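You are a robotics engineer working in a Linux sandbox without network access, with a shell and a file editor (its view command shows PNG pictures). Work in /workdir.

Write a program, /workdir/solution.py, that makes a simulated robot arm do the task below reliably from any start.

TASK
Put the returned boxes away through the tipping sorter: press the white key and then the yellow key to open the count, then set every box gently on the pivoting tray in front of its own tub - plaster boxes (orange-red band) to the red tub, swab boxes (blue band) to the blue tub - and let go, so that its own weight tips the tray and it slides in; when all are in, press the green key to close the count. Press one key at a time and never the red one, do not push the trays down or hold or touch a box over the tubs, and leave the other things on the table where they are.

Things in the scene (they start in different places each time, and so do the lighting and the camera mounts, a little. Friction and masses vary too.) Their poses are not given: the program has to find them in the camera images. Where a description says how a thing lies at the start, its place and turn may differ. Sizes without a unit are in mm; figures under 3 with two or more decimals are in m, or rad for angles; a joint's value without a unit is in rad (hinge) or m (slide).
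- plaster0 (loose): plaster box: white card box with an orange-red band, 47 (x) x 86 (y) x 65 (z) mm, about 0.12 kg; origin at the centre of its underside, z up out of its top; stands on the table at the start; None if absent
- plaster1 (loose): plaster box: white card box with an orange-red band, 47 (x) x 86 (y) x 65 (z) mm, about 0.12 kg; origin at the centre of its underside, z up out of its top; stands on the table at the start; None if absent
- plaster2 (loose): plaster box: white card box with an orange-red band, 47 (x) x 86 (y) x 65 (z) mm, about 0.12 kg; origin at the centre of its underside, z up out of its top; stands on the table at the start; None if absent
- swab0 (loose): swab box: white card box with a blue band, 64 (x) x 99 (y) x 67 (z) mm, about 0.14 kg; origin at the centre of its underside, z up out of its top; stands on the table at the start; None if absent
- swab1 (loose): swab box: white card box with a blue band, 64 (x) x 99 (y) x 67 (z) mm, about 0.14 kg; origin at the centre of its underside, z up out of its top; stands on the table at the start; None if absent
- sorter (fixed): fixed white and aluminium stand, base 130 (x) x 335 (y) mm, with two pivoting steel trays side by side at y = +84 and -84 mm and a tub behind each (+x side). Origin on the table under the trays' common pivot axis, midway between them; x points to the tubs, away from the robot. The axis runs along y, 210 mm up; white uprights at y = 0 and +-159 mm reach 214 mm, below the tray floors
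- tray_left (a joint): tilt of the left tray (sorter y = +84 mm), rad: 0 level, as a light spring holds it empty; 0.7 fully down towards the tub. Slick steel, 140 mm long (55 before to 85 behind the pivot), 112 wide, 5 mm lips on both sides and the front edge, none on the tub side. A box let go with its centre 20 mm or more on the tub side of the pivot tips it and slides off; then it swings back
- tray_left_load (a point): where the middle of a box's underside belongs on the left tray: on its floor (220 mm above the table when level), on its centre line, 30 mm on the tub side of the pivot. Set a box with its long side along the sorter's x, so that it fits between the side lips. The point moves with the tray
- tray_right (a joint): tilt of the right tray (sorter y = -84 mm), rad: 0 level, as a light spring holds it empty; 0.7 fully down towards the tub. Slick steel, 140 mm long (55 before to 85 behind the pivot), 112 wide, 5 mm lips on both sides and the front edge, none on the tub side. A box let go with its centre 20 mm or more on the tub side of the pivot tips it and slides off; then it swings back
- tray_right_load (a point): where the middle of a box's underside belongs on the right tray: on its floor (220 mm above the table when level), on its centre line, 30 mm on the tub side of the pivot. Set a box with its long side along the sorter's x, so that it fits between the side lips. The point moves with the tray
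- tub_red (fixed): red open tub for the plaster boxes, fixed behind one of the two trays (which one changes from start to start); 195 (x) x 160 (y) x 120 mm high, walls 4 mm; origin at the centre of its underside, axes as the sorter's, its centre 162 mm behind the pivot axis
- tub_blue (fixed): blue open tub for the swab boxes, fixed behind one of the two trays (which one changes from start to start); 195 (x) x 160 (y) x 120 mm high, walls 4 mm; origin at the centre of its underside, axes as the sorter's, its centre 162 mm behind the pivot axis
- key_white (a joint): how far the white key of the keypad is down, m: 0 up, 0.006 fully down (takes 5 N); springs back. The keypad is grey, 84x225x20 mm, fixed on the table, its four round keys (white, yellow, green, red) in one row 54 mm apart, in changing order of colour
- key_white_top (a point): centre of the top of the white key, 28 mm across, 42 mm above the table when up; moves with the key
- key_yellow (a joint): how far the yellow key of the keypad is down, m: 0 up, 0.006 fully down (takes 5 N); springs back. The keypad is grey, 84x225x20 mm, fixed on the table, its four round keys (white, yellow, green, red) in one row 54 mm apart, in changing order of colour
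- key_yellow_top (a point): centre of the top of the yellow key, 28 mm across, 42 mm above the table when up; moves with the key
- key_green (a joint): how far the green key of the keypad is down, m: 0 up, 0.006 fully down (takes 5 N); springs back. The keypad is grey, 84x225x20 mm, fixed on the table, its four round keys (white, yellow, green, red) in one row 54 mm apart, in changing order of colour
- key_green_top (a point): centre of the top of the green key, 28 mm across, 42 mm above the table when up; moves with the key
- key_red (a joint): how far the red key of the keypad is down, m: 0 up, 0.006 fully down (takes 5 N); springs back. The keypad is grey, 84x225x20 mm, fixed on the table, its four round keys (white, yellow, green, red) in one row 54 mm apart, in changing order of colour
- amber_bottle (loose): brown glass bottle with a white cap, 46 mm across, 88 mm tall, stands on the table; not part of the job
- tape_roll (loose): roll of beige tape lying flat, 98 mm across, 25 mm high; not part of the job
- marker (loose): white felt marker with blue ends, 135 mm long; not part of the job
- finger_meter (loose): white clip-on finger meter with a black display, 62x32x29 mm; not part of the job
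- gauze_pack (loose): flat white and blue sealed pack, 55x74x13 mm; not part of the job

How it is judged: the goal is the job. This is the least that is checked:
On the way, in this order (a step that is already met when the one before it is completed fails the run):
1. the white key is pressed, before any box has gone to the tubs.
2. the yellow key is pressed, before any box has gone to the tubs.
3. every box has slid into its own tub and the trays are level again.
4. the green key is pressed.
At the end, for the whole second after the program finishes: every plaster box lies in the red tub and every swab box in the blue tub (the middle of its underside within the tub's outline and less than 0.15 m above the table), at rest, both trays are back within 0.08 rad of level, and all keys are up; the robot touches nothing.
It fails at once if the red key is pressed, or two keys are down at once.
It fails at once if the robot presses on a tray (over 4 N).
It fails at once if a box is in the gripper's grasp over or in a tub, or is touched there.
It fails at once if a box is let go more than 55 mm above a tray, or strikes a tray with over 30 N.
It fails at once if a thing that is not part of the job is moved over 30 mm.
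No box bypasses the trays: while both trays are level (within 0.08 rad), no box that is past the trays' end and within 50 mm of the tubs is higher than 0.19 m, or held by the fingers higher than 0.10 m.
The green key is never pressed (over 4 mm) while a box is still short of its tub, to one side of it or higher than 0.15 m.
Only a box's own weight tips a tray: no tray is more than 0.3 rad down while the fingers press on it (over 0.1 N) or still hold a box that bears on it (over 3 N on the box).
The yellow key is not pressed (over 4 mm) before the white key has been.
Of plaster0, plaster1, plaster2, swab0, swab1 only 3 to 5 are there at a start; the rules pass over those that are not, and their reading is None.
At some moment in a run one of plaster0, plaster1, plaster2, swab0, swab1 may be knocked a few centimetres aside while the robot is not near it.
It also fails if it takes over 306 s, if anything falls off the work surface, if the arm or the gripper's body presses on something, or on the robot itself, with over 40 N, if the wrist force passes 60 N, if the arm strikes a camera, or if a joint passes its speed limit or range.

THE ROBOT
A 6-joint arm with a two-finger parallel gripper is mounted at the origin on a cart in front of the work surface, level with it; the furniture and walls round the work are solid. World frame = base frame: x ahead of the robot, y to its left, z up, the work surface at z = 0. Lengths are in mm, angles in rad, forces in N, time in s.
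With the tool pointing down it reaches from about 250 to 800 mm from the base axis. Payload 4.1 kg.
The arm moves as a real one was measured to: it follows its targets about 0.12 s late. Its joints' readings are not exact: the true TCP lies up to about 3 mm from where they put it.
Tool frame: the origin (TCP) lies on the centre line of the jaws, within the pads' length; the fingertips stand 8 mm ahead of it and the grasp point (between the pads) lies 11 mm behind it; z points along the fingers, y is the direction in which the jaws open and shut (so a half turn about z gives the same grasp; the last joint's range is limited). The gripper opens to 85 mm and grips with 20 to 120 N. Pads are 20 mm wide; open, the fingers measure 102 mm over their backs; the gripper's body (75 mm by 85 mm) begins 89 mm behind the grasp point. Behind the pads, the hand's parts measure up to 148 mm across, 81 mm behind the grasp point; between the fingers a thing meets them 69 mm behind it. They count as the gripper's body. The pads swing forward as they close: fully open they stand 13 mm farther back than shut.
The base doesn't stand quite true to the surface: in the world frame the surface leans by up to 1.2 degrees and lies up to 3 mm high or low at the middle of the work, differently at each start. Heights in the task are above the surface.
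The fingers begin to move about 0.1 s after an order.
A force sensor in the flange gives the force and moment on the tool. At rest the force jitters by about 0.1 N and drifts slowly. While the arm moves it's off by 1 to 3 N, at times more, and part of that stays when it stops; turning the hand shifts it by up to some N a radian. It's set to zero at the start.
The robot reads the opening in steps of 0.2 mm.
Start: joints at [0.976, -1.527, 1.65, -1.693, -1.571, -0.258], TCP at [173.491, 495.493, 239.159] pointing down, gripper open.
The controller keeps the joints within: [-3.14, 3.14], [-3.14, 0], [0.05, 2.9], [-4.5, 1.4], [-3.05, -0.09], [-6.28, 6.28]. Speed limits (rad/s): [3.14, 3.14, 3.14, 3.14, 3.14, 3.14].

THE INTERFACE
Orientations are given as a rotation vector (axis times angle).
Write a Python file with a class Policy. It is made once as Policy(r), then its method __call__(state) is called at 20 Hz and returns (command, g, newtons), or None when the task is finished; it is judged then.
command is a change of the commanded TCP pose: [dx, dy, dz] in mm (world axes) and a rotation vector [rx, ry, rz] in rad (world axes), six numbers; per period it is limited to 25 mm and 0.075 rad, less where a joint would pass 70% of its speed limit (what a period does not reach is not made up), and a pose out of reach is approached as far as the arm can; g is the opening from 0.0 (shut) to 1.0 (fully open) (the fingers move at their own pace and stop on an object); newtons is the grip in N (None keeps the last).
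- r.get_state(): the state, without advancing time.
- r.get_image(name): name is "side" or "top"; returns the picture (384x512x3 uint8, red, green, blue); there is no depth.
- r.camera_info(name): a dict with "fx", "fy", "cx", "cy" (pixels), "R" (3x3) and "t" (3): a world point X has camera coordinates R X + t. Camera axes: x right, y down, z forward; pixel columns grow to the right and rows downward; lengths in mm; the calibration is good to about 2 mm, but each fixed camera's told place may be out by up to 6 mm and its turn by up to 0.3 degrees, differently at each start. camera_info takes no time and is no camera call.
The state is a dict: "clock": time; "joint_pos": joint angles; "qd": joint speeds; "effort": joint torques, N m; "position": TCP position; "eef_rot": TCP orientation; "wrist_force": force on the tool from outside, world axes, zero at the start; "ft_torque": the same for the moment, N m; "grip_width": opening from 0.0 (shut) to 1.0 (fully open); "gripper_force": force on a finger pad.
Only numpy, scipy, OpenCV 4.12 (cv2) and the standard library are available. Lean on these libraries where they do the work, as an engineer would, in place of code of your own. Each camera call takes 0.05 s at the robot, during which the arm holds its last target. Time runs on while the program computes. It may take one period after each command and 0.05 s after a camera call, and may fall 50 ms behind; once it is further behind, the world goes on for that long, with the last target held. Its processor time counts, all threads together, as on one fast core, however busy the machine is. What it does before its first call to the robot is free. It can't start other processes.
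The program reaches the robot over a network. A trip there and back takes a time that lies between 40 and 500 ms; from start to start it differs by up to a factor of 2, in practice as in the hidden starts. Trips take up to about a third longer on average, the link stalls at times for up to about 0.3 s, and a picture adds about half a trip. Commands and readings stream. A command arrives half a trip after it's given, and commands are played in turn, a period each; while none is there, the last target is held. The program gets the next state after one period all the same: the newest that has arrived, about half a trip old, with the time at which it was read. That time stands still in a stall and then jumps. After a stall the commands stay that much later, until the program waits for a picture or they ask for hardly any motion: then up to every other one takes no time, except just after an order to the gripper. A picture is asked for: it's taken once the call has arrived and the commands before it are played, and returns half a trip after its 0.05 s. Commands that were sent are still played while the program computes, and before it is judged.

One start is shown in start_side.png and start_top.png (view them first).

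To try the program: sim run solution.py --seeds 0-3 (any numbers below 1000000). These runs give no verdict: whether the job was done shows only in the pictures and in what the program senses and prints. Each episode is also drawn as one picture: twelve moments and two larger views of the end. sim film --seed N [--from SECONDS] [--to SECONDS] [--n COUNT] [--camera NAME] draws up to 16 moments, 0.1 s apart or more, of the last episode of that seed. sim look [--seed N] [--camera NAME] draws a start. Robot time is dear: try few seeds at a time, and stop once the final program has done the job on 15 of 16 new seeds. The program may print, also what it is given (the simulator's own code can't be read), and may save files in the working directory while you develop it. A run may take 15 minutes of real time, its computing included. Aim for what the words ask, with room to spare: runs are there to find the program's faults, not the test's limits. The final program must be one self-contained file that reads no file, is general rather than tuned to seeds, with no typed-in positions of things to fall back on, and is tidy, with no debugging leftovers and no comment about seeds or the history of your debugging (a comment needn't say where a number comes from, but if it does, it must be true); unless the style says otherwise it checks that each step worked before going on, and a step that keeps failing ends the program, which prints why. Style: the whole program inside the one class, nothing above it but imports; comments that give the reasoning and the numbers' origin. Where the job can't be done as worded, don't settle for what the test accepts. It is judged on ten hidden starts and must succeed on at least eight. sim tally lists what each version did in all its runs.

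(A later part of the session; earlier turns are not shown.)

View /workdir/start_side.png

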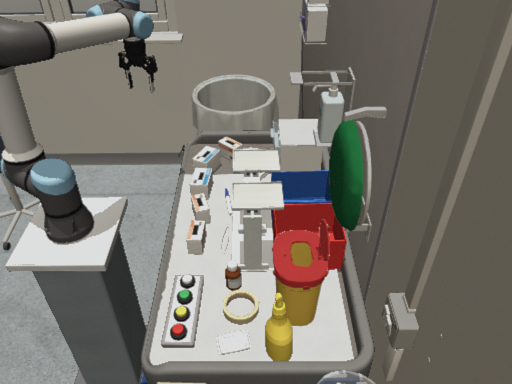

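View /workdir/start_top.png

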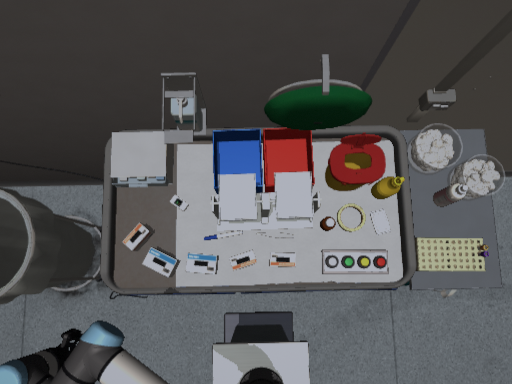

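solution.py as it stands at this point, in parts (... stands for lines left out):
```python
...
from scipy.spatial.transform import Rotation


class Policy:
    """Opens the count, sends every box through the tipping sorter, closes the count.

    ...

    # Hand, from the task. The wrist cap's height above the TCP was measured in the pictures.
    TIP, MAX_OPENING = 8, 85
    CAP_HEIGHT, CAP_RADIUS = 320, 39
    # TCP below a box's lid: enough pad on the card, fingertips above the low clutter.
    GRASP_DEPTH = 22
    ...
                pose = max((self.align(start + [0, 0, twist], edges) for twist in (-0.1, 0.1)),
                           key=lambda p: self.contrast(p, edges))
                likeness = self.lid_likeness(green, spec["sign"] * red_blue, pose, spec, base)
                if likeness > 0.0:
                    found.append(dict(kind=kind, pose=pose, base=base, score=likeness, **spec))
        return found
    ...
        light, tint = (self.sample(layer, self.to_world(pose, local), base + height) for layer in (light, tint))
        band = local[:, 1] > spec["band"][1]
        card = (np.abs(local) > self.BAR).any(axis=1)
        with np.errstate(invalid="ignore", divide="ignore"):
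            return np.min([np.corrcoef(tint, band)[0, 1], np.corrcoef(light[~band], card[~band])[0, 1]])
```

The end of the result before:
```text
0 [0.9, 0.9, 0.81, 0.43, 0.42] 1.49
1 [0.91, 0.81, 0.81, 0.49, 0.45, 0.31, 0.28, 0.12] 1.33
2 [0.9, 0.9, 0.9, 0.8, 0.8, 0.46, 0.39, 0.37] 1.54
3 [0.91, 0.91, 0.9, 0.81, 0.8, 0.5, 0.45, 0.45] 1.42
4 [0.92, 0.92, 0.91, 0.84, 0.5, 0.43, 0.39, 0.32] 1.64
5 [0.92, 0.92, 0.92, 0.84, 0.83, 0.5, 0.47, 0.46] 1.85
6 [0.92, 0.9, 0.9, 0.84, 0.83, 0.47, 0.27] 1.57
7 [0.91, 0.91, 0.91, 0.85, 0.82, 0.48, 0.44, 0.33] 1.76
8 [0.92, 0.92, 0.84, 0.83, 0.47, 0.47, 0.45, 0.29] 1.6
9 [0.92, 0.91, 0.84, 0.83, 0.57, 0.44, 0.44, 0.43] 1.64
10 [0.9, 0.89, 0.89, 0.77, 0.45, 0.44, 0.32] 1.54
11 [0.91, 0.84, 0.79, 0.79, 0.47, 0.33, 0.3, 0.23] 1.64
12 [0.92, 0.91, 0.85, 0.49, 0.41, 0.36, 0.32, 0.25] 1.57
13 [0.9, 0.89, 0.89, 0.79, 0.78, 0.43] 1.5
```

```bash
cd /workdir; python3 - <<'E'
s=open('solution.py').read()
s=s.replace("if likeness > 0.0:","if likeness > 0.68:")
s=s.replace('''        with np.errstate(invalid="ignore", divide="ignore"):
            return np.min([np.corrcoef(tint, band)[0, 1], np.corrcoef(light[~band], card[~band])[0, 1]])
''','''        # The grey code printed in the corner opposite the band is left out.
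        plain = ~band & ~((local[:, 0] > 18) & (local[:, 1] < -4))
        with np.errstate(invalid="ignore", divide="ignore"):
            return np.min([np.corrcoef(tint, band)[0, 1], np.corrcoef(light[plain], card[plain])[0, 1]])
''')
s=s.replace("CAP_HEIGHT, CAP_RADIUS = 320, 39","CAP_HEIGHT, CAP_RADIUS = 330, 39.5")
s+='''
    # ------------------------------------------------------------------ motion

    def step(self, shift=(0, 0, 0), turn=0.0):
        """One period's command. The hand always points down, so it only turns about z."""
        self.target = self.target + shift
        self.yaw += turn
        return np.r_[shift, 0, 0, turn]

    def wait(self, seconds):
        for _ in range(round(seconds / self.PERIOD)):
            yield self.step()

    def move(self, goal, yaw=None, speed=350):
        """A straight line with a sine speed profile, well inside the limits per period."""
        shift = np.asarray(goal, float) - self.target
        turn = 0.0 if yaw is None else yaw - self.yaw
        seconds = max(np.linalg.norm(shift) / speed, abs(turn) / 1.2, 0.25) * np.pi / 2
        phases = np.linspace(0, np.pi, int(seconds / self.PERIOD) + 2)
        for share in np.diff(-np.cos(phases) / 2):
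            yield self.step(shift * share, turn * share)

    def move_z(self, z, speed=300):
        yield from self.move((*self.target[:2], z), speed=speed)

    def settle(self):
        """Waits until the readings, however late they come, show the arm at rest on its target."""
        for _ in range(80):
            arrived = np.linalg.norm(self.state["position"] - self.target) < 0.5
            if arrived and np.abs(self.state["qd"]).max() < 0.015:
                return
            yield self.step()
        raise self.Failure(f"the arm did not come to rest at {self.target.round()}")

    def travel(self, goal, yaw=None):
        """Up, across above the sorter, and down."""
        if self.target[2] < self.TRAVEL_Z - 1:
            yield from self.move_z(self.TRAVEL_Z)
        yield from self.move((*goal[:2], self.TRAVEL_Z), yaw)
        if goal[2] < self.TRAVEL_Z - 1:
            yield from self.move_z(goal[2])

    def picture(self):
        yield from self.settle()
        return self.r.get_image("top")

    def resting_force(self):
        """The upward force at rest. It shifts with every move, so each touch takes a new zero."""
        yield from self.settle()
        readings = []
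        for _ in range(5):
            yield self.step()
            readings.append(self.state["wrist_force"][2])
        return np.mean(readings)

    def feel_down(self, lowest, limit, lead):
        """Lowers the hand until the upward force passes limit (True) or it is at lowest (False).

        The target is never more than `lead` below the last position read, so however slow the
        link is, the hand goes at most that much farther once the force has appeared.
        """
        deadline = self.state["clock"] + 25
        while self.state["wrist_force"][2] < limit:
            z = self.state["position"][2]
            if z < lowest + 0.3:
                return False
            if self.state["clock"] > deadline:
                raise self.Failure("the hand does not follow its target down")
            room = self.target[2] - max(z - lead, lowest)
            yield self.step((0, 0, -np.clip(room, 0, lead / 5)))
        return True

    def set_jaws(self, opening):
        """Moves the fingers and returns the width at which they stop."""
        self.opening = opening
        start = self.state["clock"]
        history = []
        while True:
            yield self.step()
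            clock, width = self.state["clock"], self.state["grip_width"] * self.MAX_OPENING
            history.append((clock, width))
            recent = [w for t, w in history if t > clock - 0.3]
            there = abs(width - opening) < 1
            # The order takes up to half a trip, a stall and 0.1 s to act, together under 1 s.
            if there or (clock > start + 1.2 and len(recent) > 2 and np.ptp(recent) < 0.5) or clock > start + 5:
                return width

    # ------------------------------------------------------------------ the job

    def run(self):
        yield from self.calibrate()
        boxes = yield from self.find_scene()
        yield from self.press("white")
        yield from self.press("yellow")
        yield from self.touch_far_lid()
        yield from self.sort(boxes)
        yield from self.press("green")
        yield from self.move_z(self.TRAVEL_Z)
        yield from self.settle()
        print(f"Done at {self.state['clock']:.0f} s: {len(boxes)} boxes put away, count closed.")

    def calibrate(self):
        """Shows the wrist cap to the top camera at places spread over the work.

        As told, the camera may be 14 mm out on the table (6 mm plus 0.3 degrees at 1.45 m),
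        more than the 10 mm left on each side of a swab box by the open jaws.
        """
        points, seen = [], []
        self.opening = 0
        for xy in ((400, 300), (560, 200), (560, 0), (560, -200), (400, -250), (380, 0)):
            yield from self.travel((*xy, self.TRAVEL_Z), 0.0)
            image = yield from self.picture()
            point = self.target + [0, 0, self.CAP_HEIGHT]
            centre = self.find_cap(image, point)
            if centre is not None:
                points.append(point)
                seen.append(centre)
        if len(points) < 3:
            raise self.Failure("the wrist was not found in the top camera")
        worst = self.fit_camera(np.array(points), np.array(seen))
        if worst > 2:
            raise self.Failure(f"the camera fit leaves {worst:.1f} pixels unexplained")

    def survey(self):
        """Parks the arm; returns the picture and the boxes on the table."""
        yield from self.travel(self.PARK, 0.0)
        image = yield from self.picture()
        places = self.work_area(3.0)
        # Boxes stand in front of the sorter or beside it, not beyond the trays' ends.
        return image, self.find_boxes(image, places[places[:, 0, 0] < self.sorter[0] + self.TRAY_END])

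    def find_scene(self):
        """Finds the keys and the sorter, and returns the boxes there are to put away."""
        for _ in range(3):
            yield from self.travel(self.PARK, 0.0)
            image = yield from self.picture()
            self.keys, sorter = self.find_keys(image), self.find_sorter(image)
            if self.keys and sorter:
                self.sorter, self.tub_side = sorter
                return (yield from self.survey())[1]
        raise self.Failure("the keypad or the sorter was not found")

    def press(self, colour):
        xy = self.keys[colour]
        top = self.surface(xy) + self.KEY_Z + self.TIP
        self.opening = 0
        if np.linalg.norm(self.target[:2] - xy) < 4 * self.KEY_PITCH and self.target[2] < top + 60:
            yield from self.move((*xy, top + 30))
        else:
            yield from self.travel((*xy, top + 30), 0.0)
        yield from self.set_jaws(0)
        yield from self.move_z(top + 12)
        zero = yield from self.resting_force()
        yield from self.feel_down(top - 20, zero + 2.5, 1.5)
        soft = self.state["position"][2]
        yield from self.feel_down(top - 20, zero + 7, 0.5)
        bottom = self.state["position"][2]
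        print(colour, top, soft, bottom)
        yield from self.wait(0.3)
        self.touches.append((*xy, bottom - self.TIP + self.KEY_TRAVEL - self.KEY_Z))
        yield from self.move_z(top + 30, 100)

    def touch_far_lid(self):
        """Touches the lid of the box farthest from the keys, to learn how the table leans."""
        _, boxes = yield from self.survey()
        box = max(boxes, key=lambda b: np.linalg.norm(b["pose"][:2] - self.keys["white"]))
        xy = box["pose"][:2]
        top = self.surface(xy) + box["size"][2] + self.TIP
        yield from self.travel((*xy, top + 16))
        zero = yield from self.resting_force()
        if (yield from self.feel_down(top - 16, zero + 3, 1.0)):
            self.touches.append((*xy, self.state["position"][2] - self.TIP - box["size"][2]))
        print(self.touches)

    def plan_grasp(self, box, boxes):
        """The roomiest way to take a box across its width: (clearance, shift along it, opening)."""
        low = [centre + self.grid([-14, 0, 14], [-14, 0, 14]).reshape(-1, 2) for centre in self.keys.values()]
        for other in boxes:
            if other is not box:
                x, y = np.array(other["size"][:2]) / 2
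                low.append(self.to_world(other["pose"], self.outline(-x, x, -y, y).mean(axis=0)))
        tall = self.to_world(self.sorter, self.outline(self.TRAY_FRONT, self.TRAY_END, -168, 168).mean(axis=0))

        def gap(points, shift, half_sizes):
            beyond = np.abs(self.to_local(box["pose"], points) - (shift, 0)) - half_sizes
            return beyond.max(axis=1).min()

        plans = []
        for shift, spare in itertools.product((0, -10, 10, -20, 20), (12, 9, 6)):
            opening = min(box["size"][1] + 2 * spare, self.MAX_OPENING)
            clearance = min(gap(np.vstack(low), shift, (12, opening / 2 + 13)),
                            gap(tall, shift, (20, 74)), gap(tall, shift, (43, 43)), spare, 12)
            plans.append((clearance - abs(shift) / 10, shift, opening))
        return max(plans, key=lambda plan: plan[0])

    def look_closely(self, box):
        """The box as seen with the hand waiting beside it, in case it has just been knocked."""
        xy = box["pose"][:2]
        yield from self.travel((max(xy[0] - 125, self.PARK[0]), xy[1], 150), 0.0)
        image = yield from self.picture()
        near = self.grid(np.arange(-90, 91, 3.0), np.arange(-90, 91, 3.0)) + xy
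        same = [b for b in self.find_boxes(image, near) if b["kind"] == box["kind"]]
        same = [b for b in same if np.linalg.norm(b["pose"][:2] - xy) < 5]
        return same[0] if same else None

    def pick(self, box, shift, opening):
        _, width, height = box["size"]
        xy = self.to_world(box["pose"], (shift, 0))
        yaw = self.wrap(box["pose"][2] + np.pi * (shift > 0)) if shift else self.wrap(box["pose"][2], np.pi)
        lid = self.surface(xy) + box["base"] + height
        self.opening = opening
        yield from self.move((*xy, lid + 60), yaw)
        yield from self.move_z(lid + self.TIP + 10)
        zero = yield from self.resting_force()
        if (yield from self.feel_down(lid - self.GRASP_DEPTH, zero + 6, 5.0)):
            print("blocked")
            yield from self.move_z(lid + 60)
            return False
        yield from self.settle()
        held = yield from self.set_jaws(0)
        print("held", held, self.state["wrist_force"])
        if abs(held - width) > 5:
            yield from self.set_jaws(opening)
            return False
        yield from self.move_z(self.target[2] + 20, 100)
        return True

    def place(self, box, shift):
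        side = self.tub_side[box["tub"]]
        xy = self.to_world(self.sorter, (self.LOAD_X - abs(shift), side * self.TRAY_Y))
        seat = self.surface(xy) + self.TRAY_Z + box["size"][2] - self.GRASP_DEPTH
        yield from self.travel((*xy, seat + 9), self.sorter[2])
        zero = yield from self.resting_force()
        touched = yield from self.feel_down(seat - 9, zero + 1.0, 0.6)
        print("seat", touched, self.state["position"][2] - seat)
        yield from self.wait(0.5)
        yield from self.set_jaws(self.MAX_OPENING)
        yield from self.wait(1.5)

    def sort(self, boxes):
        for _ in range(8):
            image, boxes = yield from self.survey()
            print(self.state["clock"], [(b["kind"], b["pose"].round(2), round(b["score"], 2)) for b in boxes])
            if not boxes:
                return
            box = max(boxes, key=lambda b: self.plan_grasp(b, boxes)[0])
            room, shift, opening = self.plan_grasp(box, boxes)
            self.opening = opening
            close = yield from self.look_closely(box)
            print(room, shift, opening, close and close["pose"])
            if (yield from self.pick(close or box, shift, opening)):
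                yield from self.place(box, shift)
'''
open('solution.py','w').write(s)
E
cat > mkdbg.sh <<'E'
#!/bin/bash
sed 's/^class Policy:/class Base:/' solution.py > dbg.py
cat >> dbg.py <<'F'

import pickle, time, inspect
class Spy:
    def __init__(s,r,o): s.r=r; s.o=o
    def __getattr__(s,n): return getattr(s.r,n)
    def get_image(s,n):
        im=s.r.get_image(n); o=s.o
        o.pics.append(dict(name=n,im=im,st=o.state,target=o.target.copy(),cam=o.camera,touches=list(o.touches),where=o.where)); return im
class Policy(Base):
    def __init__(s,r):
        s.pics=[]; s.log=[]; s.where=''; s.told={n:r.camera_info(n) for n in('top','side')}
        super().__init__(Spy(r,s))
    def __call__(s,st):
        c=super().__call__(st)
        g=s.job; w=[]
        while g is not None: w.append(g.__name__); g=g.gi_yieldfrom
        s.where='/'.join(w[1:])
        s.log.append((st,s.target.copy(),s.where))
        if c is None:
            s.r.get_image('top'); s.r.get_image('side')
            k=int(time.time()*1000); print('log',k)
            pickle.dump(dict(pics=s.pics,log=s.log,told=s.told,sorter=s.sorter,keys=s.keys,side=s.tub_side),open(f'/workdir/d/r{k}.pkl','wb'))
        return c
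F
E
chmod +x mkdbg.sh; ./mkdbg.sh; sim run dbg.py --seeds 2; python3 -c "import matplotlib"
```

```text
seed 2: ran (172.73 s, 8.36 s of it while the program computed)
  peaks (forces smoothed over 0.04 s; joint_speed as a share of its limit): {'wrist_N': 11.14, 'joint_speed': 0.5}
  printed:
    white 50.0 42.09335172284365 39.517076136150074
    yellow 46.11832417681945 43.33864280785602 40.17291271347834
    [(np.float64(417.9194020714236), np.float64(-324.4008658906233), np.float64(-4.482923863849926)), (np.float64(418.7475835036481), np.float64(-271.01248778176), np.float64(-3.8270872865216603)), (np.float64(529.7313090698345), np.float64(411.72709657182645), np.float64(5.605273615401103))]
    46.0417 [('plaster', array([410.88, 310.71,   0.69]), np.float64(0.95)), ('plaster', array([417.13, 170.06,   4.13]), np.float64(0.95)), ('plaster', array([529.42, 410.61,   4.12]), np.float64(0.95)), ('swab', array([419.96, -80.3 ,   1.36]), np.float64(0.89)), ('swab', array([423.62,  19.89,   3.06]), np.float64(0.9))]
    12.0 0 71 [410.93585742 310.73209376   0.69008726]
    held 45.49391100702575 [-1.05446546 -1.52807029  4.58252086]
    seat True 1.119588496255119
    68.5833 [('plaster', array([417.17, 170.09,   4.13]), np.float64(0.95)), ('plaster', array([529.41, 410.61,   4.12]), np.float64(0.95)), ('swab', array([398.17,  54.54,   3.09]), np.float64(0.89)), ('swab', array([419.92, -80.28,   1.36]), np.float64(0.89))]
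    12.0 0 71 [417.13828551 170.09796902   4.12543575]
    held 45.49391100702575 [-0.41720095 -1.11532822  5.12660972]
    seat True 1.5028478205002216
    90.3333 [('plaster', array([529.44, 410.67,   4.12]), np.float64(0.95)), ('swab', array([398.17,  54.55,   3.1 ]), np.float64(0.89)), ('swab', array([419.94, -80.28,   1.36]), np.float64(0.89))]
    12.0 0 71 [529.41582775 410.60072804   4.12369864]
    held 45.49391100702575 [-0.6674569  -0.70737366  3.06838405]
    seat True 0.5625266694103175
    114.2 [('swab', array([398.16,  54.57,   3.1 ]), np.float64(0.89)), ('swab', array([419.92, -80.28,   1.36]), np.float64(0.89))]
    12.0 0 85 [398.16823201  54.55538289   3.09449658]
    held 62.57353629976579 [-3.60930527 -1.22997524  8.63839039]
    seat True 1.6525642863400094
    134.675 [('swab', array([419.91, -80.28,   1.36]), np.float64(0.89))]
    12.0 0 85 [419.97051448 -80.31417484   1.35614486]
    held 62.418266978922716 [-0.12245557  0.54430935  6.94136376]
    seat True 2.30425149570641
    157.2833 []
    green 44.854429851108065 43.24024357337504 38.91349512780365
    Done at 171 s: 5 boxes put away, count closed.
    log 1799222116849
seed 2 drawn, picture: /workdir/pics/film_16_2.png
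1 run
Traceback (most recent call last):
  File "<string>", line 1, in <module>
    import matplotlib
ModuleNotFoundError: No module named 'matplotlib'
```

View /workdir/pics/film_16_2.png

```bash
cd /workdir; cat > tr.py <<'E'
import sys,pickle,glob,numpy as np
def load(i=-1): return pickle.load(open(sorted(glob.glob('/workdir/d/r*.pkl'))[i],'rb'))
def show(L,t0,t1,n=1):
    for st,tg,w in L['log'][::n]:
        if t0<=st['clock']<=t1: print(f"{st['clock']:.2f} z {st['position'][2]:.2f} tg {tg[2]:.2f} F {st['wrist_force'].round(2)} M {st['ft_torque'].round(3)} w {st['grip_width']*85:.1f} {w}")
def phases(L):
    p=None
    for st,tg,w in L['log']:
        w='/'.join(w.split('/')[:3])
        if w!=p: print(f"{st['clock']:.1f} {w}",end=' | '); p=w
E
python3 -c "
from tr import *
L=load();phases(L);print()
ts=[st['clock'] for st,_,w in L['log'] if w.startswith('press/rest')];show(L,ts[0],ts[0]+8,2)
ts=[st['clock'] for st,_,w in L['log'] if w.startswith('sort/place/rest')];show(L,ts[0],ts[0]+7,2)
ts=[st['clock'] for st,_,w in L['log'] if w.startswith('sort/pick/rest')];show(L,ts[-1],ts[-1]+5,2)
"
```

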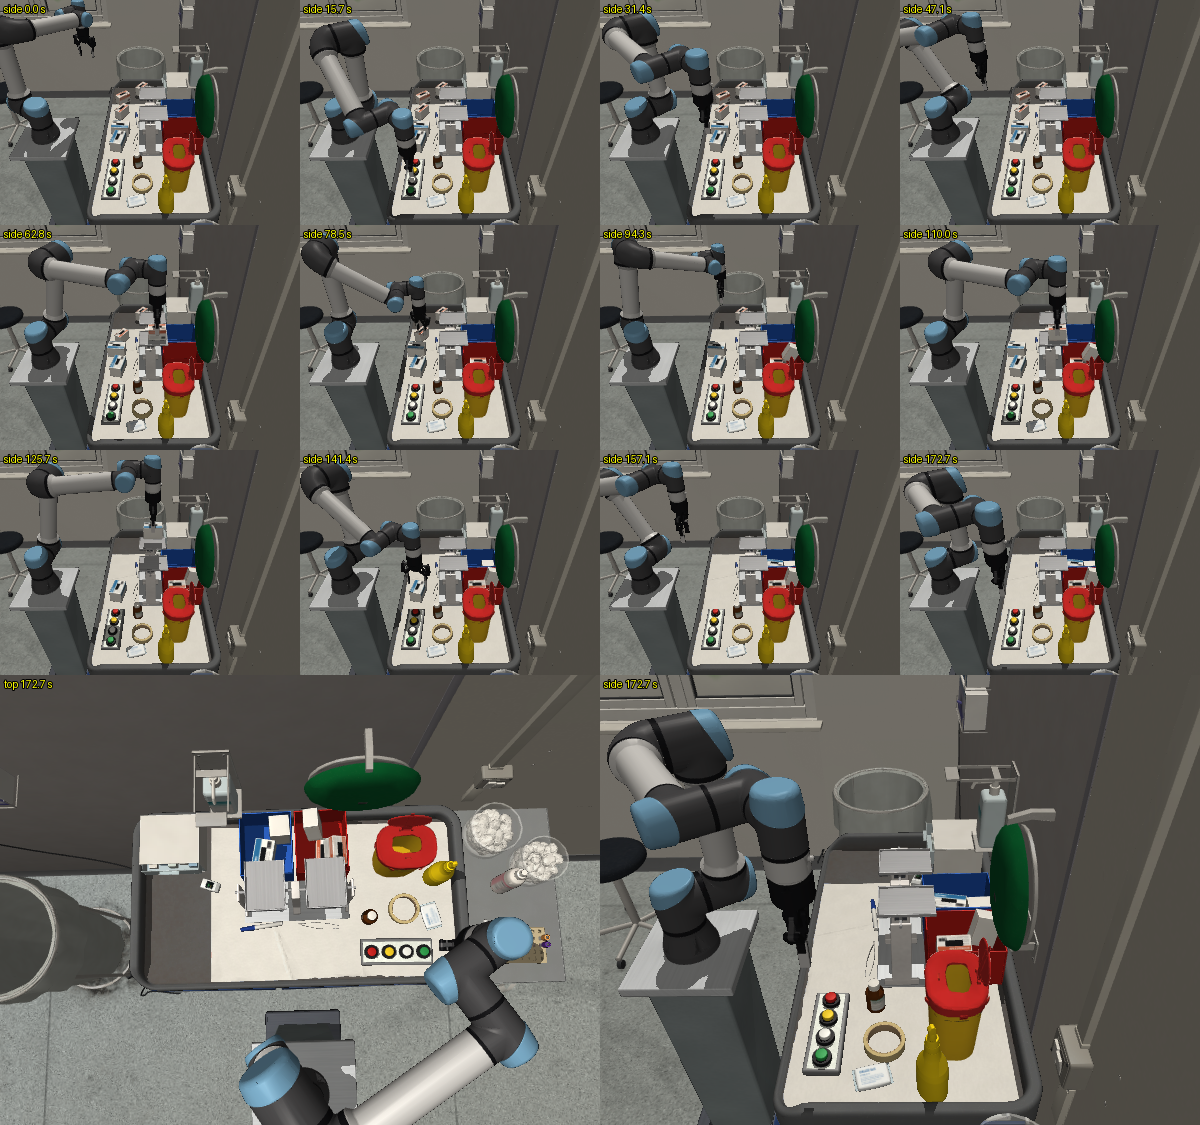

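```text
0.0 calibrate/travel/move_z | 0.4 calibrate/travel/move | 2.0 calibrate/picture/settle | 2.3 calibrate/travel/move | 3.3 calibrate/picture/settle | 3.6 calibrate/travel/move | 4.7 calibrate/picture/settle | 5.0 calibrate/travel/move | 6.0 calibrate/picture/settle | 6.3 calibrate/travel/move | 7.3 calibrate/picture/settle | 7.6 calibrate/travel/move | 8.9 calibrate/picture/settle | 9.2 find_scene/travel/move | 9.9 find_scene/picture/settle | 10.3 find_scene/survey/travel | 10.8 press/travel/move | 13.6 press/travel/move_z | 14.8 press/set_jaws | 14.9 press/move_z/move | 15.3 press/resting_force/settle | 15.6 press/resting_force | 15.8 press/feel_down | 22.0 press/wait | 22.3 press/move_z/move | 22.9 press/move | 23.4 press/set_jaws | 23.4 press/move_z/move | 23.8 press/resting_force/settle | 24.1 press/resting_force | 24.4 press/feel_down | 29.4 press/wait | 29.6 press/move_z/move | 30.2 touch_far_lid/survey/travel | 32.9 touch_far_lid/survey/picture | 33.3 touch_far_lid/travel/move | 36.5 touch_far_lid/travel/move_z | 37.6 touch_far_lid/resting_force/settle | 38.2 touch_far_lid/resting_force | 38.4 touch_far_lid/feel_down | 42.1 sort/survey/travel | 45.5 sort/survey/picture | 46.0 sort/look_closely/travel | 49.5 sort/look_closely/picture | 49.8 sort/pick/move | 51.1 sort/pick/move_z | 51.5 sort/pick/resting_force | 52.1 sort/pick/feel_down | 54.3 sort/pick/set_jaws | 55.6 sort/pick/move_z | 56.0 sort/place/travel | 59.7 sort/place/resting_force | 60.3 sort/place/feel_down | 63.7 sort/place/wait | 64.2 sort/place/set_jaws | 64.7 sort/place/wait | 66.2 sort/survey/travel | 68.3 sort/survey/picture | 68.6 sort/look_closely/travel | 71.5 sort/look_closely/picture | 71.8 sort/pick/move | 73.4 sort/pick/move_z | 73.8 sort/pick/resting_force | 74.4 sort/pick/feel_down | 76.7 sort/pick/set_jaws | 78.0 sort/pick/move_z | 78.4 sort/place/travel | 81.6 sort/place/resting_force | 82.2 sort/place/feel_down | 85.5 sort/place/wait | 86.0 sort/place/set_jaws | 86.5 sort/place/wait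 | 88.0 sort/survey/travel | 90.0 sort/survey/picture | 90.3 sort/look_closely/travel | 94.1 sort/look_closely/picture | 94.5 sort/pick/move | 96.2 sort/pick/move_z | 96.5 sort/pick/resting_force | 97.2 sort/pick/feel_down | 99.5 sort/pick/set_jaws | 100.7 sort/pick/move_z | 101.1 sort/place/travel | 105.1 sort/place/resting_force | 105.7 sort/place/feel_down | 109.3 sort/place/wait | 109.8 sort/place/set_jaws | 110.4 sort/place/wait | 111.9 sort/survey/travel | 113.9 sort/survey/picture | 114.2 sort/look_closely/travel | 116.9 sort/look_closely/picture | 117.4 sort/pick/move | 118.3 sort/pick/move_z | 118.7 sort/pick/resting_force | 119.3 sort/pick/feel_down | 121.6 sort/pick/set_jaws | 122.9 sort/pick/move_z | 123.3 sort/place/travel | 126.1 sort/place/resting_force | 126.6 sort/place/feel_down | 130.0 sort/place/wait | 130.5 sort/place/set_jaws | 130.8 sort/place/wait | 132.3 sort/survey/travel | 134.4 sort/survey/picture | 134.7 sort/look_closely/travel | 137.2 sort/look_closely/picture | 137.5 sort/pick/move | 139.6 sort/pick/move_z | 140.0 sort/pick/resting_force | 140.6 sort/pick/feel_down | 143.6 sort/pick/set_jaws | 144.8 sort/pick/move_z | 145.2 sort/place/travel | 148.7 sort/place/resting_force | 149.5 sort/place/feel_down | 152.5 sort/place/wait | 153.0 sort/place/set_jaws | 153.4 sort/place/wait | 154.9 sort/survey/travel | 156.9 sort/survey/picture | 157.3 press/travel/move | 160.1 press/travel/move_z | 161.4 press/set_jaws | 161.5 press/move_z/move | 161.9 press/resting_force/settle | 162.2 press/resting_force | 162.4 press/feel_down | 168.5 press/wait | 168.8 press/move_z/move | 169.4 move_z/move | 170.7 settle | 171.0  | 
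15.34 z 68.05 tg 62.00 F [-2.37 -1.2   0.43] M [-0.002 -0.026 -0.032] w 0.0 press/resting_force/settle
15.45 z 63.45 tg 62.00 F [-2.52 -1.64  0.41] M [-0.001 -0.018 -0.043] w 0.0 press/resting_force/settle
15.54 z 62.32 tg 62.00 F [-2.87 -1.29  0.41] M [-0.008 -0.022 -0.042] w 0.0 press/resting_force/settle
15.64 z 62.04 tg 62.00 F [-2.82 -1.28  0.75] M [-0.008 -0.031 -0.045] w 0.0 press/resting_force
15.74 z 62.04 tg 62.00 F [-2.72 -1.2   0.63] M [-0.004 -0.025 -0.039] w 0.0 press/resting_force
15.85 z 62.02 tg 61.70 F [-2.89 -1.34  0.69] M [-0.002 -0.03  -0.041] w 0.0 press/feel_down
15.94 z 62.00 tg 61.10 F [-2.8  -1.2   0.67] M [-0.008 -0.028 -0.043] w 0.0 press/feel_down
16.04 z 61.88 tg 60.50 F [-2.92 -1.35  0.69] M [-0.01  -0.028 -0.042] w 0.0 press/feel_down
16.15 z 61.37 tg 59.90 F [-2.78 -1.39  0.42] M [ 0.003 -0.031 -0.041] w 0.0 press/feel_down
16.24 z 60.85 tg 59.35 F [-2.28 -1.63  0.39] M [ 0.001 -0.023 -0.03 ] w 0.0 press/feel_down
16.35 z 60.20 tg 58.75 F [-2.14 -1.42  0.47] M [ 0.002 -0.023 -0.033] w 0.0 press/feel_down
16.45 z 59.62 tg 58.15 F [-2.38 -1.4   0.06] M [ 0.009 -0.026 -0.031] w 0.0 press/feel_down
16.55 z 59.05 tg 57.55 F [-2.05 -1.63  0.26] M [ 0.014 -0.021 -0.03 ] w 0.0 press/feel_down
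16.64 z 58.48 tg 56.98 F [-2.44 -1.51  0.2 ] M [ 0.002 -0.022 -0.04 ] w 0.0 press/feel_down
16.75 z 57.83 tg 56.38 F [-2.56 -1.73  0.23] M [ 0.011 -0.023 -0.039] w 0.0 press/feel_down
16.79 z 57.59 tg 56.09 F [-2.45 -1.85 -0.  ] M [ 0.002 -0.024 -0.037] w 0.0 press/feel_down
16.94 z 56.76 tg 55.79 F [-2.6  -1.74  0.37] M [ 0.006 -0.03  -0.036] w 0.0 press/feel_down
17.05 z 56.41 tg 55.19 F [-2.54 -1.78  0.07] M [ 0.008 -0.019 -0.039] w 0.0 press/feel_down
17.14 z 56.20 tg 54.70 F [-2.44 -1.56 -0.03] M [ 0.006 -0.029 -0.032] w 0.0 press/feel_down
17.24 z 55.80 tg 54.30 F [-2.65 -1.6   0.02] M [ 0.001 -0.027 -0.038] w 0.0 press/feel_down
17.34 z 55.23 tg 53.73 F [-2.65 -1.36  0.2 ] M [-0.003 -0.026 -0.04 ] w 0.0 press/feel_down
17.44 z 54.74 tg 53.24 F [-2.7  -1.71 -0.42] M [ 0.009 -0.024 -0.036] w 0.0 press/feel_down
17.54 z 54.32 tg 52.82 F [-2.4  -1.52 -0.11] M [ 0.01  -0.023 -0.038] w 0.0 press/feel_down
17.65 z 53.72 tg 52.24 F [-2.29 -1.77  0.03] M [ 0.007 -0.028 -0.03 ] w 0.0 press/feel_down
17.75 z 53.25 tg 51.75 F [-2.6  -1.53 -0.32] M [ 0.007 -0.027 -0.035] w 0.0 press/feel_down
17.85 z 52.79 tg 51.29 F [-2.5  -1.67  0.19] M [ 0.    -0.024 -0.043] w 0.0 press/feel_down
17.95 z 52.26 tg 50.76 F [-2.76 -1.69  0.06] M [ 0.004 -0.017 -0.04 ] w 0.0 press/feel_down
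18.04 z 51.81 tg 50.31 F [-2.67 -1.9   0.22] M [ 0.008 -0.028 -0.03 ] w 0.0 press/feel_down
18.14 z 51.32 tg 49.82 F [-2.43 -1.44  0.34] M [-0.001 -0.022 -0.036] w 0.0 press/feel_down
18.24 z 50.83 tg 49.33 F [-2.07 -1.11  0.64] M [-0.004 -0.027 -0.029] w 0.0 press/feel_down
18.34 z 50.32 tg 48.82 F [-2.11 -1.28  0.34] M [-0.008 -0.024 -0.037] w 0.0 press/feel_down
18.45 z 49.81 tg 48.31 F [-2.47 -1.2   0.51] M [-0.004 -0.02  -0.03 ] w 0.0 press/feel_down
18.55 z 49.33 tg 47.83 F [-2.7  -1.01  0.02] M [ 0.    -0.028 -0.031] w 0.0 press/feel_down
18.65 z 48.82 tg 47.32 F [-2.48 -1.29  0.33] M [ 0.006 -0.028 -0.028] w 0.0 press/feel_down
18.75 z 48.33 tg 46.83 F [-2.46 -1.47  0.17] M [ 0.003 -0.028 -0.035] w 0.0 press/feel_down
18.85 z 47.82 tg 46.32 F [-2.29 -1.26  0.28] M [-0.001 -0.028 -0.032] w 0.0 press/feel_down
18.94 z 47.35 tg 45.85 F [-2.42 -1.05  0.27] M [-0.005 -0.025 -0.037] w 0.0 press/feel_down
18.97 z 47.27 tg 45.77 F [-2.45 -0.87  0.2 ] M [ 0.    -0.028 -0.042] w 0.0 press/feel_down
19.14 z 46.38 tg 45.47 F [-2.68 -1.37  0.07] M [ 0.003 -0.026 -0.043] w 0.0 press/feel_down
19.24 z 46.14 tg 44.87 F [-2.69 -1.35  0.38] M [-0.001 -0.025 -0.038] w 0.0 press/feel_down
19.35 z 45.86 tg 44.36 F [-2.58 -1.39  0.17] M [ 0.002 -0.024 -0.032] w 0.0 press/feel_down
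19.45 z 45.47 tg 43.97 F [-2.68 -0.77  1.5 ] M [ 0.147  0.094 -0.03 ] w 0.0 press/feel_down
19.55 z 44.93 tg 43.47 F [-3.06 -0.79  1.71] M [ 0.17   0.096 -0.036] w 0.0 press/feel_down
19.65 z 44.51 tg 43.01 F [-3.15 -0.66  2.03] M [ 0.211  0.117 -0.043] w 0.0 press/feel_down
19.74 z 44.10 tg 42.60 F [-3.36 -0.72  2.34] M [ 0.245  0.144 -0.03 ] w 0.0 press/feel_down
19.85 z 43.57 tg 42.09 F [-3.35 -0.81  2.53] M [ 0.277  0.155 -0.034] w 0.0 press/feel_down
19.94 z 43.16 tg 41.66 F [-3.14 -0.11  2.66] M [ 0.311  0.181 -0.029] w 0.0 press/feel_down
20.05 z 42.72 tg 41.22 F [-3.33 -0.49  3.03] M [ 0.358  0.207 -0.032] w 0.0 press/feel_down
20.15 z 42.26 tg 40.76 F [-3.41 -0.35  2.99] M [ 0.378  0.22  -0.03 ] w 0.0 press/feel_down
20.25 z 41.84 tg 40.76 F [-3.44 -0.13  3.46] M [ 0.423  0.239 -0.032] w 0.0 press/feel_down
20.34 z 41.43 tg 40.76 F [-3.64 -0.46  3.58] M [ 0.447  0.257 -0.034] w 0.0 press/feel_down
20.44 z 41.10 tg 40.65 F [-3.63 -0.14  3.94] M [ 0.452  0.26  -0.03 ] w 0.0 press/feel_down
20.54 z 41.01 tg 40.51 F [-3.38 -0.18  3.72] M [ 0.475  0.279 -0.026] w 0.0 press/feel_down
20.64 z 40.93 tg 40.43 F [-3.61 -0.12  3.89] M [ 0.492  0.294 -0.022] w 0.0 press/feel_down
20.75 z 40.75 tg 40.25 F [-3.74  0.02  3.94] M [ 0.495  0.293 -0.027] w 0.0 press/feel_down
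20.85 z 40.65 tg 40.15 F [-3.71 -0.1   4.12] M [ 0.507  0.3   -0.028] w 0.0 press/feel_down
20.94 z 40.58 tg 40.08 F [-3.86 -0.02  4.07] M [ 0.511  0.311 -0.022] w 0.0 press/feel_down
21.04 z 40.46 tg 39.96 F [-3.74  0.35  4.27] M [ 0.522  0.31  -0.028] w 0.0 press/feel_down
21.14 z 40.33 tg 39.83 F [-3.69  0.36  4.14] M [ 0.535  0.318 -0.035] w 0.0 press/feel_down
21.25 z 40.21 tg 39.71 F [-3.77  0.22  4.32] M [ 0.544  0.324 -0.032] w 0.0 press/feel_down
21.34 z 40.12 tg 39.62 F [-3.8   0.26  4.44] M [ 0.545  0.327 -0.028] w 0.0 press/feel_down
21.44 z 39.98 tg 39.48 F [-3.74  0.23  4.27] M [ 0.559  0.329 -0.023] w 0.0 press/feel_down
21.54 z 39.88 tg 39.38 F [-3.61  0.51  4.59] M [ 0.569  0.333 -0.031] w 0.0 press/feel_down
21.64 z 39.80 tg 39.30 F [-3.62  0.28  4.66] M [ 0.569  0.333 -0.032] w 0.0 press/feel_down
21.75 z 39.67 tg 39.17 F [-3.97  0.35  4.82] M [ 0.574  0.351 -0.028] w 0.0 press/feel_down
21.84 z 39.57 tg 39.07 F [-3.77  0.29  5.58] M [ 0.64   0.401 -0.018] w 0.0 press/feel_down
21.94 z 39.54 tg 39.04 F [-4.47  0.88  7.42] M [ 0.832  0.576 -0.027] w 0.0 press/feel_down
22.05 z 39.51 tg 39.04 F [-4.74  1.27  8.76] M [ 1.002  0.719 -0.023] w 0.0 press/wait
22.15 z 39.48 tg 39.04 F [-5.11  1.63  9.42] M [ 1.063  0.783 -0.023] w 0.0 press/wait
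22.25 z 39.51 tg 39.04 F [-5.13  1.67  9.54] M [ 1.078  0.806 -0.019] w 0.0 press/wait
22.35 z 39.49 tg 41.39 F [-5.2   1.65  9.48] M [ 1.082  0.807 -0.02 ] w 0.0 press/move_z/move
22.44 z 39.52 tg 47.89 F [-5.02  1.03  8.5 ] M [ 0.99   0.72  -0.021] w 0.0 press/move_z/move
22.54 z 40.51 tg 57.05 F [-3.27 -0.82  3.73] M [ 0.432  0.196 -0.031] w 0.0 press/move_z/move
22.64 z 44.83 tg 66.78 F [-2.54 -1.49  1.75] M [ 0.096  0.024 -0.027] w 0.0 press/move_z/move
22.74 z 52.27 tg 74.85 F [-2.74 -2.06 -0.05] M [ 0.014 -0.022 -0.034] w 0.0 press/move_z/move
22.84 z 61.56 tg 79.40 F [-2.56 -1.38 -0.42] M [ 0.006 -0.025 -0.025] w 0.0 press/move_z/move
22.95 z 70.99 tg 79.85 F [-2.5  -1.39 -0.4 ] M [ 0.01  -0.031 -0.04 ] w 0.0 press/move
23.04 z 76.67 tg 78.80 F [-2.81 -1.52  0.18] M [ 0.009 -0.023 -0.037] w 0.0 press/move
23.15 z 79.37 tg 77.32 F [-2.86 -3.15  0.8 ] M [-0.141 -0.017 -0.045] w 0.0 press/move
23.25 z 79.11 tg 76.27 F [-2.26 -2.86  0.07] M [-0.154 -0.024 -0.036] w 0.0 press/move
59.73 z 285.81 tg 271.26 F [-2.55 -2.33 -2.56] M [ 0.01  -0.025 -0.035] w 45.5 sort/place/resting_force/settle
59.83 z 275.01 tg 271.26 F [-2.96 -1.8  -2.33] M [ 0.012 -0.025 -0.034] w 45.5 sort/place/resting_force/settle
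59.93 z 271.81 tg 271.26 F [-2.44 -1.46 -1.17] M [ 0.014 -0.017 -0.036] w 45.5 sort/place/resting_force/settle
60.04 z 271.21 tg 271.26 F [-2.64 -1.29 -1.3 ] M [ 0.009 -0.03  -0.044] w 45.5 sort/place/resting_force
60.13 z 271.17 tg 271.26 F [-2.87 -1.24 -1.25] M [ 0.014 -0.029 -0.045] w 45.5 sort/place/resting_force
60.24 z 271.11 tg 271.26 F [-2.96 -1.44 -1.23] M [ 0.011 -0.032 -0.037] w 45.5 sort/place/resting_force
60.34 z 271.13 tg 271.02 F [-2.79 -1.28 -1.33] M [ 0.008 -0.033 -0.036] w 45.5 sort/place/feel_down
60.43 z 271.12 tg 270.78 F [-2.84 -1.52 -1.19] M [ 0.014 -0.033 -0.043] w 45.5 sort/place/feel_down
60.53 z 270.98 tg 270.54 F [-3.04 -1.26 -1.35] M [ 0.019 -0.03  -0.041] w 45.5 sort/place/feel_down
60.64 z 270.76 tg 270.30 F [-2.7  -1.41 -1.27] M [ 0.016 -0.029 -0.035] w 45.5 sort/place/feel_down
60.73 z 270.52 tg 270.06 F [-2.74 -1.28 -1.41] M [ 0.017 -0.026 -0.036] w 45.5 sort/place/feel_down
60.84 z 270.28 tg 269.82 F [-2.76 -1.35 -1.4 ] M [ 0.003 -0.033 -0.035] w 45.5 sort/place/feel_down
60.94 z 270.03 tg 269.58 F [-2.67 -1.44 -1.25] M [ 0.004 -0.034 -0.037] w 45.5 sort/place/feel_down
61.04 z 269.82 tg 269.34 F [-2.89 -1.67 -1.51] M [ 0.013 -0.033 -0.041] w 45.5 sort/place/feel_down
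61.13 z 269.61 tg 269.10 F [-2.89 -1.72 -1.47] M [ 0.018 -0.029 -0.051] w 45.5 sort/place/feel_down
61.23 z 269.35 tg 268.86 F [-2.67 -1.39 -1.06] M [ 0.017 -0.034 -0.047] w 45.5 sort/place/feel_down
61.33 z 269.12 tg 268.62 F [-2.4  -1.54 -1.26] M [ 0.015 -0.022 -0.033] w 45.5 sort/place/feel_down
61.43 z 268.84 tg 268.38 F [-2.41 -1.57 -1.24] M [ 0.005 -0.029 -0.04 ] w 45.5 sort/place/feel_down
61.53 z 268.61 tg 268.14 F [-2.66 -1.66 -1.18] M [ 0.014 -0.03  -0.036] w 45.5 sort/place/feel_down
61.63 z 268.37 tg 267.90 F [-2.72 -1.58 -1.12] M [ 0.014 -0.022 -0.042] w 45.5 sort/place/feel_down
61.73 z 268.15 tg 267.66 F [-2.59 -1.75 -1.38] M [ 0.014 -0.027 -0.044] w 45.5 sort/place/feel_down
61.83 z 267.90 tg 267.42 F [-2.86 -1.54 -1.17] M [ 0.008 -0.027 -0.039] w 45.5 sort/place/feel_down
61.94 z 267.66 tg 267.18 F [-2.83 -1.66 -0.99] M [ 0.009 -0.038 -0.04 ] w 45.5 sort/place/feel_down
62.04 z 267.40 tg 266.94 F [-2.47 -1.5  -1.32] M [ 0.012 -0.029 -0.035] w 45.5 sort/place/feel_down
62.13 z 267.18 tg 266.70 F [-2.7  -1.36 -1.05] M [ 0.007 -0.033 -0.043] w 45.5 sort/place/feel_down
62.23 z 266.92 tg 266.46 F [-2.28 -1.3  -1.08] M [ 0.015 -0.029 -0.025] w 45.5 sort/place/feel_down
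62.33 z 266.68 tg 266.23 F [-2.4  -1.2  -1.26] M [ 0.009 -0.026 -0.043] w 45.5 sort/place/feel_down
62.44 z 266.44 tg 265.99 F [-2.35 -1.47 -1.13] M [ 0.012 -0.023 -0.036] w 45.5 sort/place/feel_down
62.53 z 266.24 tg 265.75 F [-2.16 -1.38 -1.09] M [ 0.017 -0.023 -0.032] w 45.5 sort/place/feel_down
62.64 z 265.99 tg 265.51 F [-2.5  -1.43 -1.19] M [ 0.013 -0.021 -0.037] w 45.5 sort/place/feel_down
62.74 z 265.75 tg 265.27 F [-2.38 -1.56 -1.01] M [ 0.017 -0.028 -0.033] w 45.5 sort/place/feel_down
62.84 z 265.52 tg 265.03 F [-2.37 -1.54 -1.27] M [ 0.015 -0.024 -0.044] w 45.5 sort/place/feel_down
62.94 z 265.24 tg 264.79 F [-2.25 -1.3  -1.26] M [ 0.018 -0.026 -0.031] w 45.5 sort/place/feel_down
63.04 z 265.03 tg 264.55 F [-2.22 -1.2  -1.13] M [ 0.013 -0.028 -0.029] w 45.5 sort/place/feel_down
63.13 z 264.82 tg 264.31 F [-2.43 -1.2  -0.91] M [ 0.005 -0.035 -0.032] w 45.5 sort/place/feel_down
63.24 z 264.56 tg 264.07 F [-2.31 -1.26 -1.13] M [ 0.011 -0.023 -0.031] w 45.5 sort/place/feel_down
63.33 z 264.32 tg 263.83 F [-2.01 -1.1  -1.09] M [ 0.007 -0.023 -0.035] w 45.5 sort/place/feel_down
63.43 z 264.10 tg 263.59 F [-2.24 -1.62 -1.28] M [ 0.004 -0.023 -0.034] w 45.5 sort/place/feel_down
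63.54 z 263.83 tg 263.35 F [-1.97 -1.48 -0.98] M [ 0.013 -0.027 -0.034] w 45.5 sort/place/feel_down
63.63 z 263.60 tg 263.11 F [-2.2  -1.43 -1.01] M [ 0.016 -0.021 -0.033] w 45.5 sort/place/feel_down
63.73 z 263.38 tg 262.99 F [-2.06 -1.81 -0.11] M [ 0.033 -0.015 -0.04 ] w 45.5 sort/place/wait
63.83 z 263.33 tg 262.99 F [-1.91 -1.63  1.71] M [ 0.098  0.05  -0.04 ] w 45.5 sort/place/wait
63.93 z 263.28 tg 262.99 F [-2.12 -1.43  2.68] M [ 0.132  0.106 -0.034] w 45.5 sort/place/wait
64.04 z 263.23 tg 262.99 F [-2.23 -1.48  2.88] M [ 0.137  0.126 -0.029] w 45.5 sort/place/wait
64.13 z 263.24 tg 262.99 F [-2.37 -1.45  2.89] M [ 0.14   0.131 -0.041] w 45.5 sort/place/wait
64.23 z 263.29 tg 262.99 F [-2.28 -1.47  2.95] M [ 0.141  0.132 -0.04 ] w 45.5 sort/place/set_jaws
64.33 z 263.27 tg 262.99 F [-2.28 -1.57  2.96] M [ 0.149  0.13  -0.044] w 45.5 sort/place/set_jaws
64.44 z 263.26 tg 262.99 F [-2.86 -1.56  0.55] M [ 0.032  0.147 -0.028] w 46.1 sort/place/set_jaws
64.54 z 263.02 tg 262.99 F [-2.25 -1.87  0.21] M [ 0.018 -0.018 -0.039] w 60.1 sort/place/set_jaws
64.63 z 262.98 tg 262.99 F [-2.26 -1.62  0.37] M [ 0.012 -0.017 -0.03 ] w 73.8 sort/place/set_jaws
64.73 z 263.00 tg 262.99 F [-2.14 -1.72  0.24] M [ 0.013 -0.023 -0.028] w 84.9 sort/place/wait
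64.83 z 263.05 tg 262.99 F [-2.06 -1.8   0.32] M [ 0.012 -0.027 -0.033] w 84.9 sort/place/wait
64.94 z 263.01 tg 262.99 F [-2.08 -1.59  0.12] M [ 0.012 -0.022 -0.029] w 84.9 sort/place/wait
65.03 z 263.00 tg 262.99 F [-2.24 -1.7   0.14] M [ 0.008 -0.023 -0.029] w 84.9 sort/place/wait
65.14 z 263.01 tg 262.99 F [-2.13 -1.88  0.19] M [ 0.008 -0.03  -0.029] w 84.9 sort/place/wait
65.23 z 263.00 tg 262.99 F [-2.03 -1.73  0.23] M [ 0.013 -0.022 -0.028] w 84.9 sort/place/wait
65.33 z 263.01 tg 262.99 F [-2.05 -1.7   0.1 ] M [ 0.008 -0.014 -0.028] w 84.9 sort/place/wait
65.44 z 263.03 tg 262.99 F [-2.33 -1.81  0.09] M [ 0.005 -0.024 -0.034] w 84.9 sort/place/wait
65.53 z 263.03 tg 262.99 F [-2.25 -1.75  0.18] M [ 0.012 -0.024 -0.039] w 84.9 sort/place/wait
65.63 z 263.01 tg 262.99 F [-2.23 -1.76  0.2 ] M [ 0.011 -0.02  -0.036] w 84.9 sort/place/wait
65.73 z 263.02 tg 262.99 F [-2.22 -1.91  0.27] M [ 0.008 -0.02  -0.028] w 84.9 sort/place/wait
65.84 z 263.00 tg 262.99 F [-2.06 -1.87  0.2 ] M [ 0.009 -0.023 -0.031] w 84.9 sort/place/wait
65.93 z 263.02 tg 262.99 F [-2.25 -1.77  0.13] M [ 0.003 -0.017 -0.032] w 84.9 sort/place/wait
66.03 z 263.03 tg 262.99 F [-2.07 -1.81  0.1 ] M [ 0.003 -0.024 -0.032] w 84.9 sort/place/wait
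66.13 z 262.99 tg 262.99 F [-2.06 -1.82  0.16] M [ 0.014 -0.027 -0.038] w 84.9 sort/place/wait
66.23 z 263.02 tg 264.97 F [-2.11 -1.77  0.25] M [ 0.012 -0.025 -0.041] w 84.9 sort/survey/travel/move_z/move
66.33 z 262.99 tg 279.05 F [-2.11 -1.78  0.14] M [ 0.008 -0.019 -0.029] w 84.9 sort/survey/travel/move_z/move
66.44 z 263.94 tg 298.95 F [-2.38 -2.19 -1.25] M [ 0.004 -0.025 -0.033] w 84.9 sort/survey/travel/move_z/move
66.53 z 271.02 tg 313.02 F [-1.86 -0.93 -2.11] M [ 0.017 -0.026 -0.034] w 84.9 sort/survey/travel/move_z/move
66.63 z 287.11 tg 315.00 F [-2.2  -0.63 -0.75] M [ 0.017 -0.028 -0.037] w 84.9 sort/survey/travel/move
140.57 z 83.76 tg 82.77 F [-0.06  0.46 -0.  ] M [-0.011 -0.004  0.001] w 84.9 sort/pick/feel_down
140.57 z 83.76 tg 80.77 F [-0.06  0.46 -0.  ] M [-0.011 -0.004  0.001] w 84.9 sort/pick/feel_down
140.83 z 83.79 tg 78.79 F [-0.09  0.25  0.1 ] M [-0.003 -0.007  0.001] w 84.9 sort/pick/feel_down
140.93 z 83.59 tg 78.59 F [-0.01  0.48  0.51] M [-0.009 -0.001  0.003] w 84.9 sort/pick/feel_down
141.03 z 82.24 tg 77.24 F [ 0.14  0.38 -0.03] M [-0.002 -0.017  0.   ] w 84.9 sort/pick/feel_down
141.14 z 80.19 tg 75.33 F [ 0.36  0.72 -0.03] M [-0.011 -0.004  0.01 ] w 84.9 sort/pick/feel_down
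141.23 z 78.92 tg 73.92 F [ 0.55  0.35 -0.37] M [-0.012 -0.003  0.005] w 84.9 sort/pick/feel_down
141.33 z 77.62 tg 72.62 F [ 0.42 -0.06  0.01] M [0.002 0.002 0.002] w 84.9 sort/pick/feel_down
141.44 z 75.74 tg 70.74 F [ 0.74  0.44 -0.45] M [-0.008  0.003  0.015] w 84.9 sort/pick/feel_down
141.53 z 74.33 tg 69.33 F [ 0.83 -0.23 -0.07] M [-0.004 -0.001  0.01 ] w 84.9 sort/pick/feel_down
141.63 z 72.96 tg 67.96 F [ 0.56 -0.12  0.17] M [-0.008 -0.007  0.002] w 84.9 sort/pick/feel_down
141.73 z 71.30 tg 66.30 F [ 0.53 -0.51  0.38] M [-0.007  0.002 -0.001] w 84.9 sort/pick/feel_down
141.83 z 69.79 tg 64.79 F [-0.01 -0.3   0.1 ] M [ 0.005 -0.006 -0.001] w 84.9 sort/pick/feel_down
141.93 z 68.35 tg 63.35 F [ 0.16 -0.23 -0.24] M [-0.01   0.01   0.005] w 84.9 sort/pick/feel_down
142.04 z 66.66 tg 61.66 F [ 0.75 -0.08  0.12] M [ 0.002 -0.009  0.004] w 84.9 sort/pick/feel_down
142.13 z 65.23 tg 60.23 F [0.16 0.23 0.36] M [-0.009 -0.001  0.003] w 84.9 sort/pick/feel_down
142.23 z 63.75 tg 58.75 F [ 0.13 -0.17  0.31] M [ 0.    -0.013 -0.001] w 84.9 sort/pick/feel_down
142.34 z 62.07 tg 57.07 F [ 0.22  0.27 -0.36] M [-0.003  0.003  0.002] w 84.9 sort/pick/feel_down
142.44 z 60.56 tg 55.56 F [ 0.31  0.28 -0.08] M [-0.017  0.002 -0.005] w 84.9 sort/pick/feel_down
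142.53 z 59.22 tg 54.22 F [ 0.46  0.33 -0.22] M [ 0.    -0.     0.006] w 84.9 sort/pick/feel_down
142.64 z 57.52 tg 52.52 F [ 0.3  -0.15  0.38] M [-0.005 -0.006  0.003] w 84.9 sort/pick/feel_down
142.74 z 55.94 tg 50.94 F [ 0.56  0.03 -0.08] M [-0.001 -0.006  0.007] w 84.9 sort/pick/feel_down
142.83 z 54.58 tg 49.58 F [0.69 0.38 0.03] M [-0.009  0.002  0.005] w 84.9 sort/pick/feel_down
142.94 z 52.87 tg 47.87 F [ 0.38  0.56 -0.04] M [-0.013 -0.006  0.014] w 84.9 sort/pick/feel_down
143.04 z 51.31 tg 46.31 F [0.21 0.11 0.17] M [-0.007 -0.008 -0.001] w 84.9 sort/pick/feel_down
143.13 z 49.99 tg 44.99 F [ 0.27  0.2  -0.07] M [-0.002 -0.002  0.006] w 84.9 sort/pick/feel_down
143.24 z 48.28 tg 43.77 F [-0.04  0.19 -0.35] M [ 0.004  0.003 -0.003] w 84.9 sort/pick/feel_down
143.33 z 46.81 tg 43.77 F [-0.05  0.2  -0.43] M [-0.009 -0.008  0.004] w 84.9 sort/pick/feel_down
143.44 z 45.25 tg 43.77 F [ 0.37  0.2  -0.03] M [-0.017 -0.002  0.01 ] w 84.9 sort/pick/feel_down
143.53 z 44.22 tg 43.77 F [-0.16 -0.15  0.21] M [-0.004  0.001 -0.002] w 84.9 sort/pick/feel_down
143.63 z 43.85 tg 43.77 F [ 0.01 -0.17  0.12] M [-0.006 -0.013 -0.   ] w 84.9 sort/pick/set_jaws
143.74 z 43.77 tg 43.77 F [ 0.05 -0.09  0.08] M [-0.008 -0.004 -0.002] w 84.9 sort/pick/set_jaws
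143.83 z 43.77 tg 43.77 F [ 0.03  0.05 -0.14] M [-0.001 -0.013 -0.002] w 81.5 sort/pick/set_jaws
143.94 z 43.76 tg 43.77 F [ 0.01 -0.11 -0.05] M [-0.009 -0.015  0.005] w 65.4 sort/pick/set_jaws
144.04 z 44.17 tg 43.77 F [-0.06  0.7   7.21] M [0.122 0.31  0.008] w 62.4 sort/pick/set_jaws
144.14 z 44.18 tg 43.77 F [-0.12  0.62  7.17] M [0.119 0.299 0.013] w 62.4 sort/pick/set_jaws
144.23 z 44.18 tg 43.77 F [0.06 0.78 7.03] M [0.122 0.303 0.016] w 62.4 sort/pick/set_jaws
144.33 z 44.18 tg 43.77 F [-0.25  0.7   7.13] M [0.114 0.306 0.014] w 62.4 sort/pick/set_jaws
144.44 z 44.17 tg 43.77 F [-0.03  0.87  7.05] M [0.121 0.304 0.008] w 62.4 sort/pick/set_jaws
144.54 z 44.18 tg 43.77 F [0.17 0.56 7.32] M [0.123 0.306 0.018] w 62.4 sort/pick/set_jaws
144.64 z 44.17 tg 43.77 F [0.12 0.83 7.29] M [0.12  0.301 0.01 ] w 62.4 sort/pick/set_jaws
144.74 z 44.18 tg 43.77 F [-0.15  0.56  7.03] M [0.11  0.308 0.01 ] w 62.4 sort/pick/set_jaws
144.84 z 44.17 tg 44.53 F [-0.12  0.54  6.94] M [0.119 0.296 0.016] w 62.4 sort/pick/move_z/move
144.93 z 44.17 tg 49.95 F [-0.13  0.6   7.  ] M [0.125 0.298 0.014] w 62.4 sort/pick/move_z/move
145.04 z 44.28 tg 57.60 F [ 0.38  0.32 -0.37] M [-0.035 -0.073  0.007] w 62.4 sort/pick/move_z/move
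145.14 z 46.45 tg 63.01 F [ 0.18  0.39 -2.03] M [0.003 0.005 0.007] w 62.4 sort/pick/move_z/move
145.23 z 51.83 tg 64.62 F [-0.03  0.2  -1.91] M [ 0.001 -0.006 -0.005] w 62.4 sort/place/travel/move_z/move
145.33 z 58.51 tg 71.35 F [-0.37  0.19 -1.54] M [ 0.003  0.008 -0.001] w 62.4 sort/place/travel/move_z/move
145.43 z 62.65 tg 84.44 F [ 0.33 -0.09 -1.16] M [ 0.002 -0.017  0.001] w 62.4 sort/place/travel/move_z/move
145.53 z 66.33 tg 103.19 F [ 0.75 -0.12 -1.36] M [-0.005 -0.009  0.002] w 62.4 sort/place/travel/move_z/move
145.56 z 67.87 tg 126.58 F [ 0.32 -0.07 -1.48] M [ 0.003  0.    -0.   ] w 62.4 sort/place/travel/move_z/move
145.56 z 67.87 tg 153.36 F [ 0.32 -0.07 -1.48] M [ 0.003  0.    -0.   ] w 62.4 sort/place/travel/move_z/move
```

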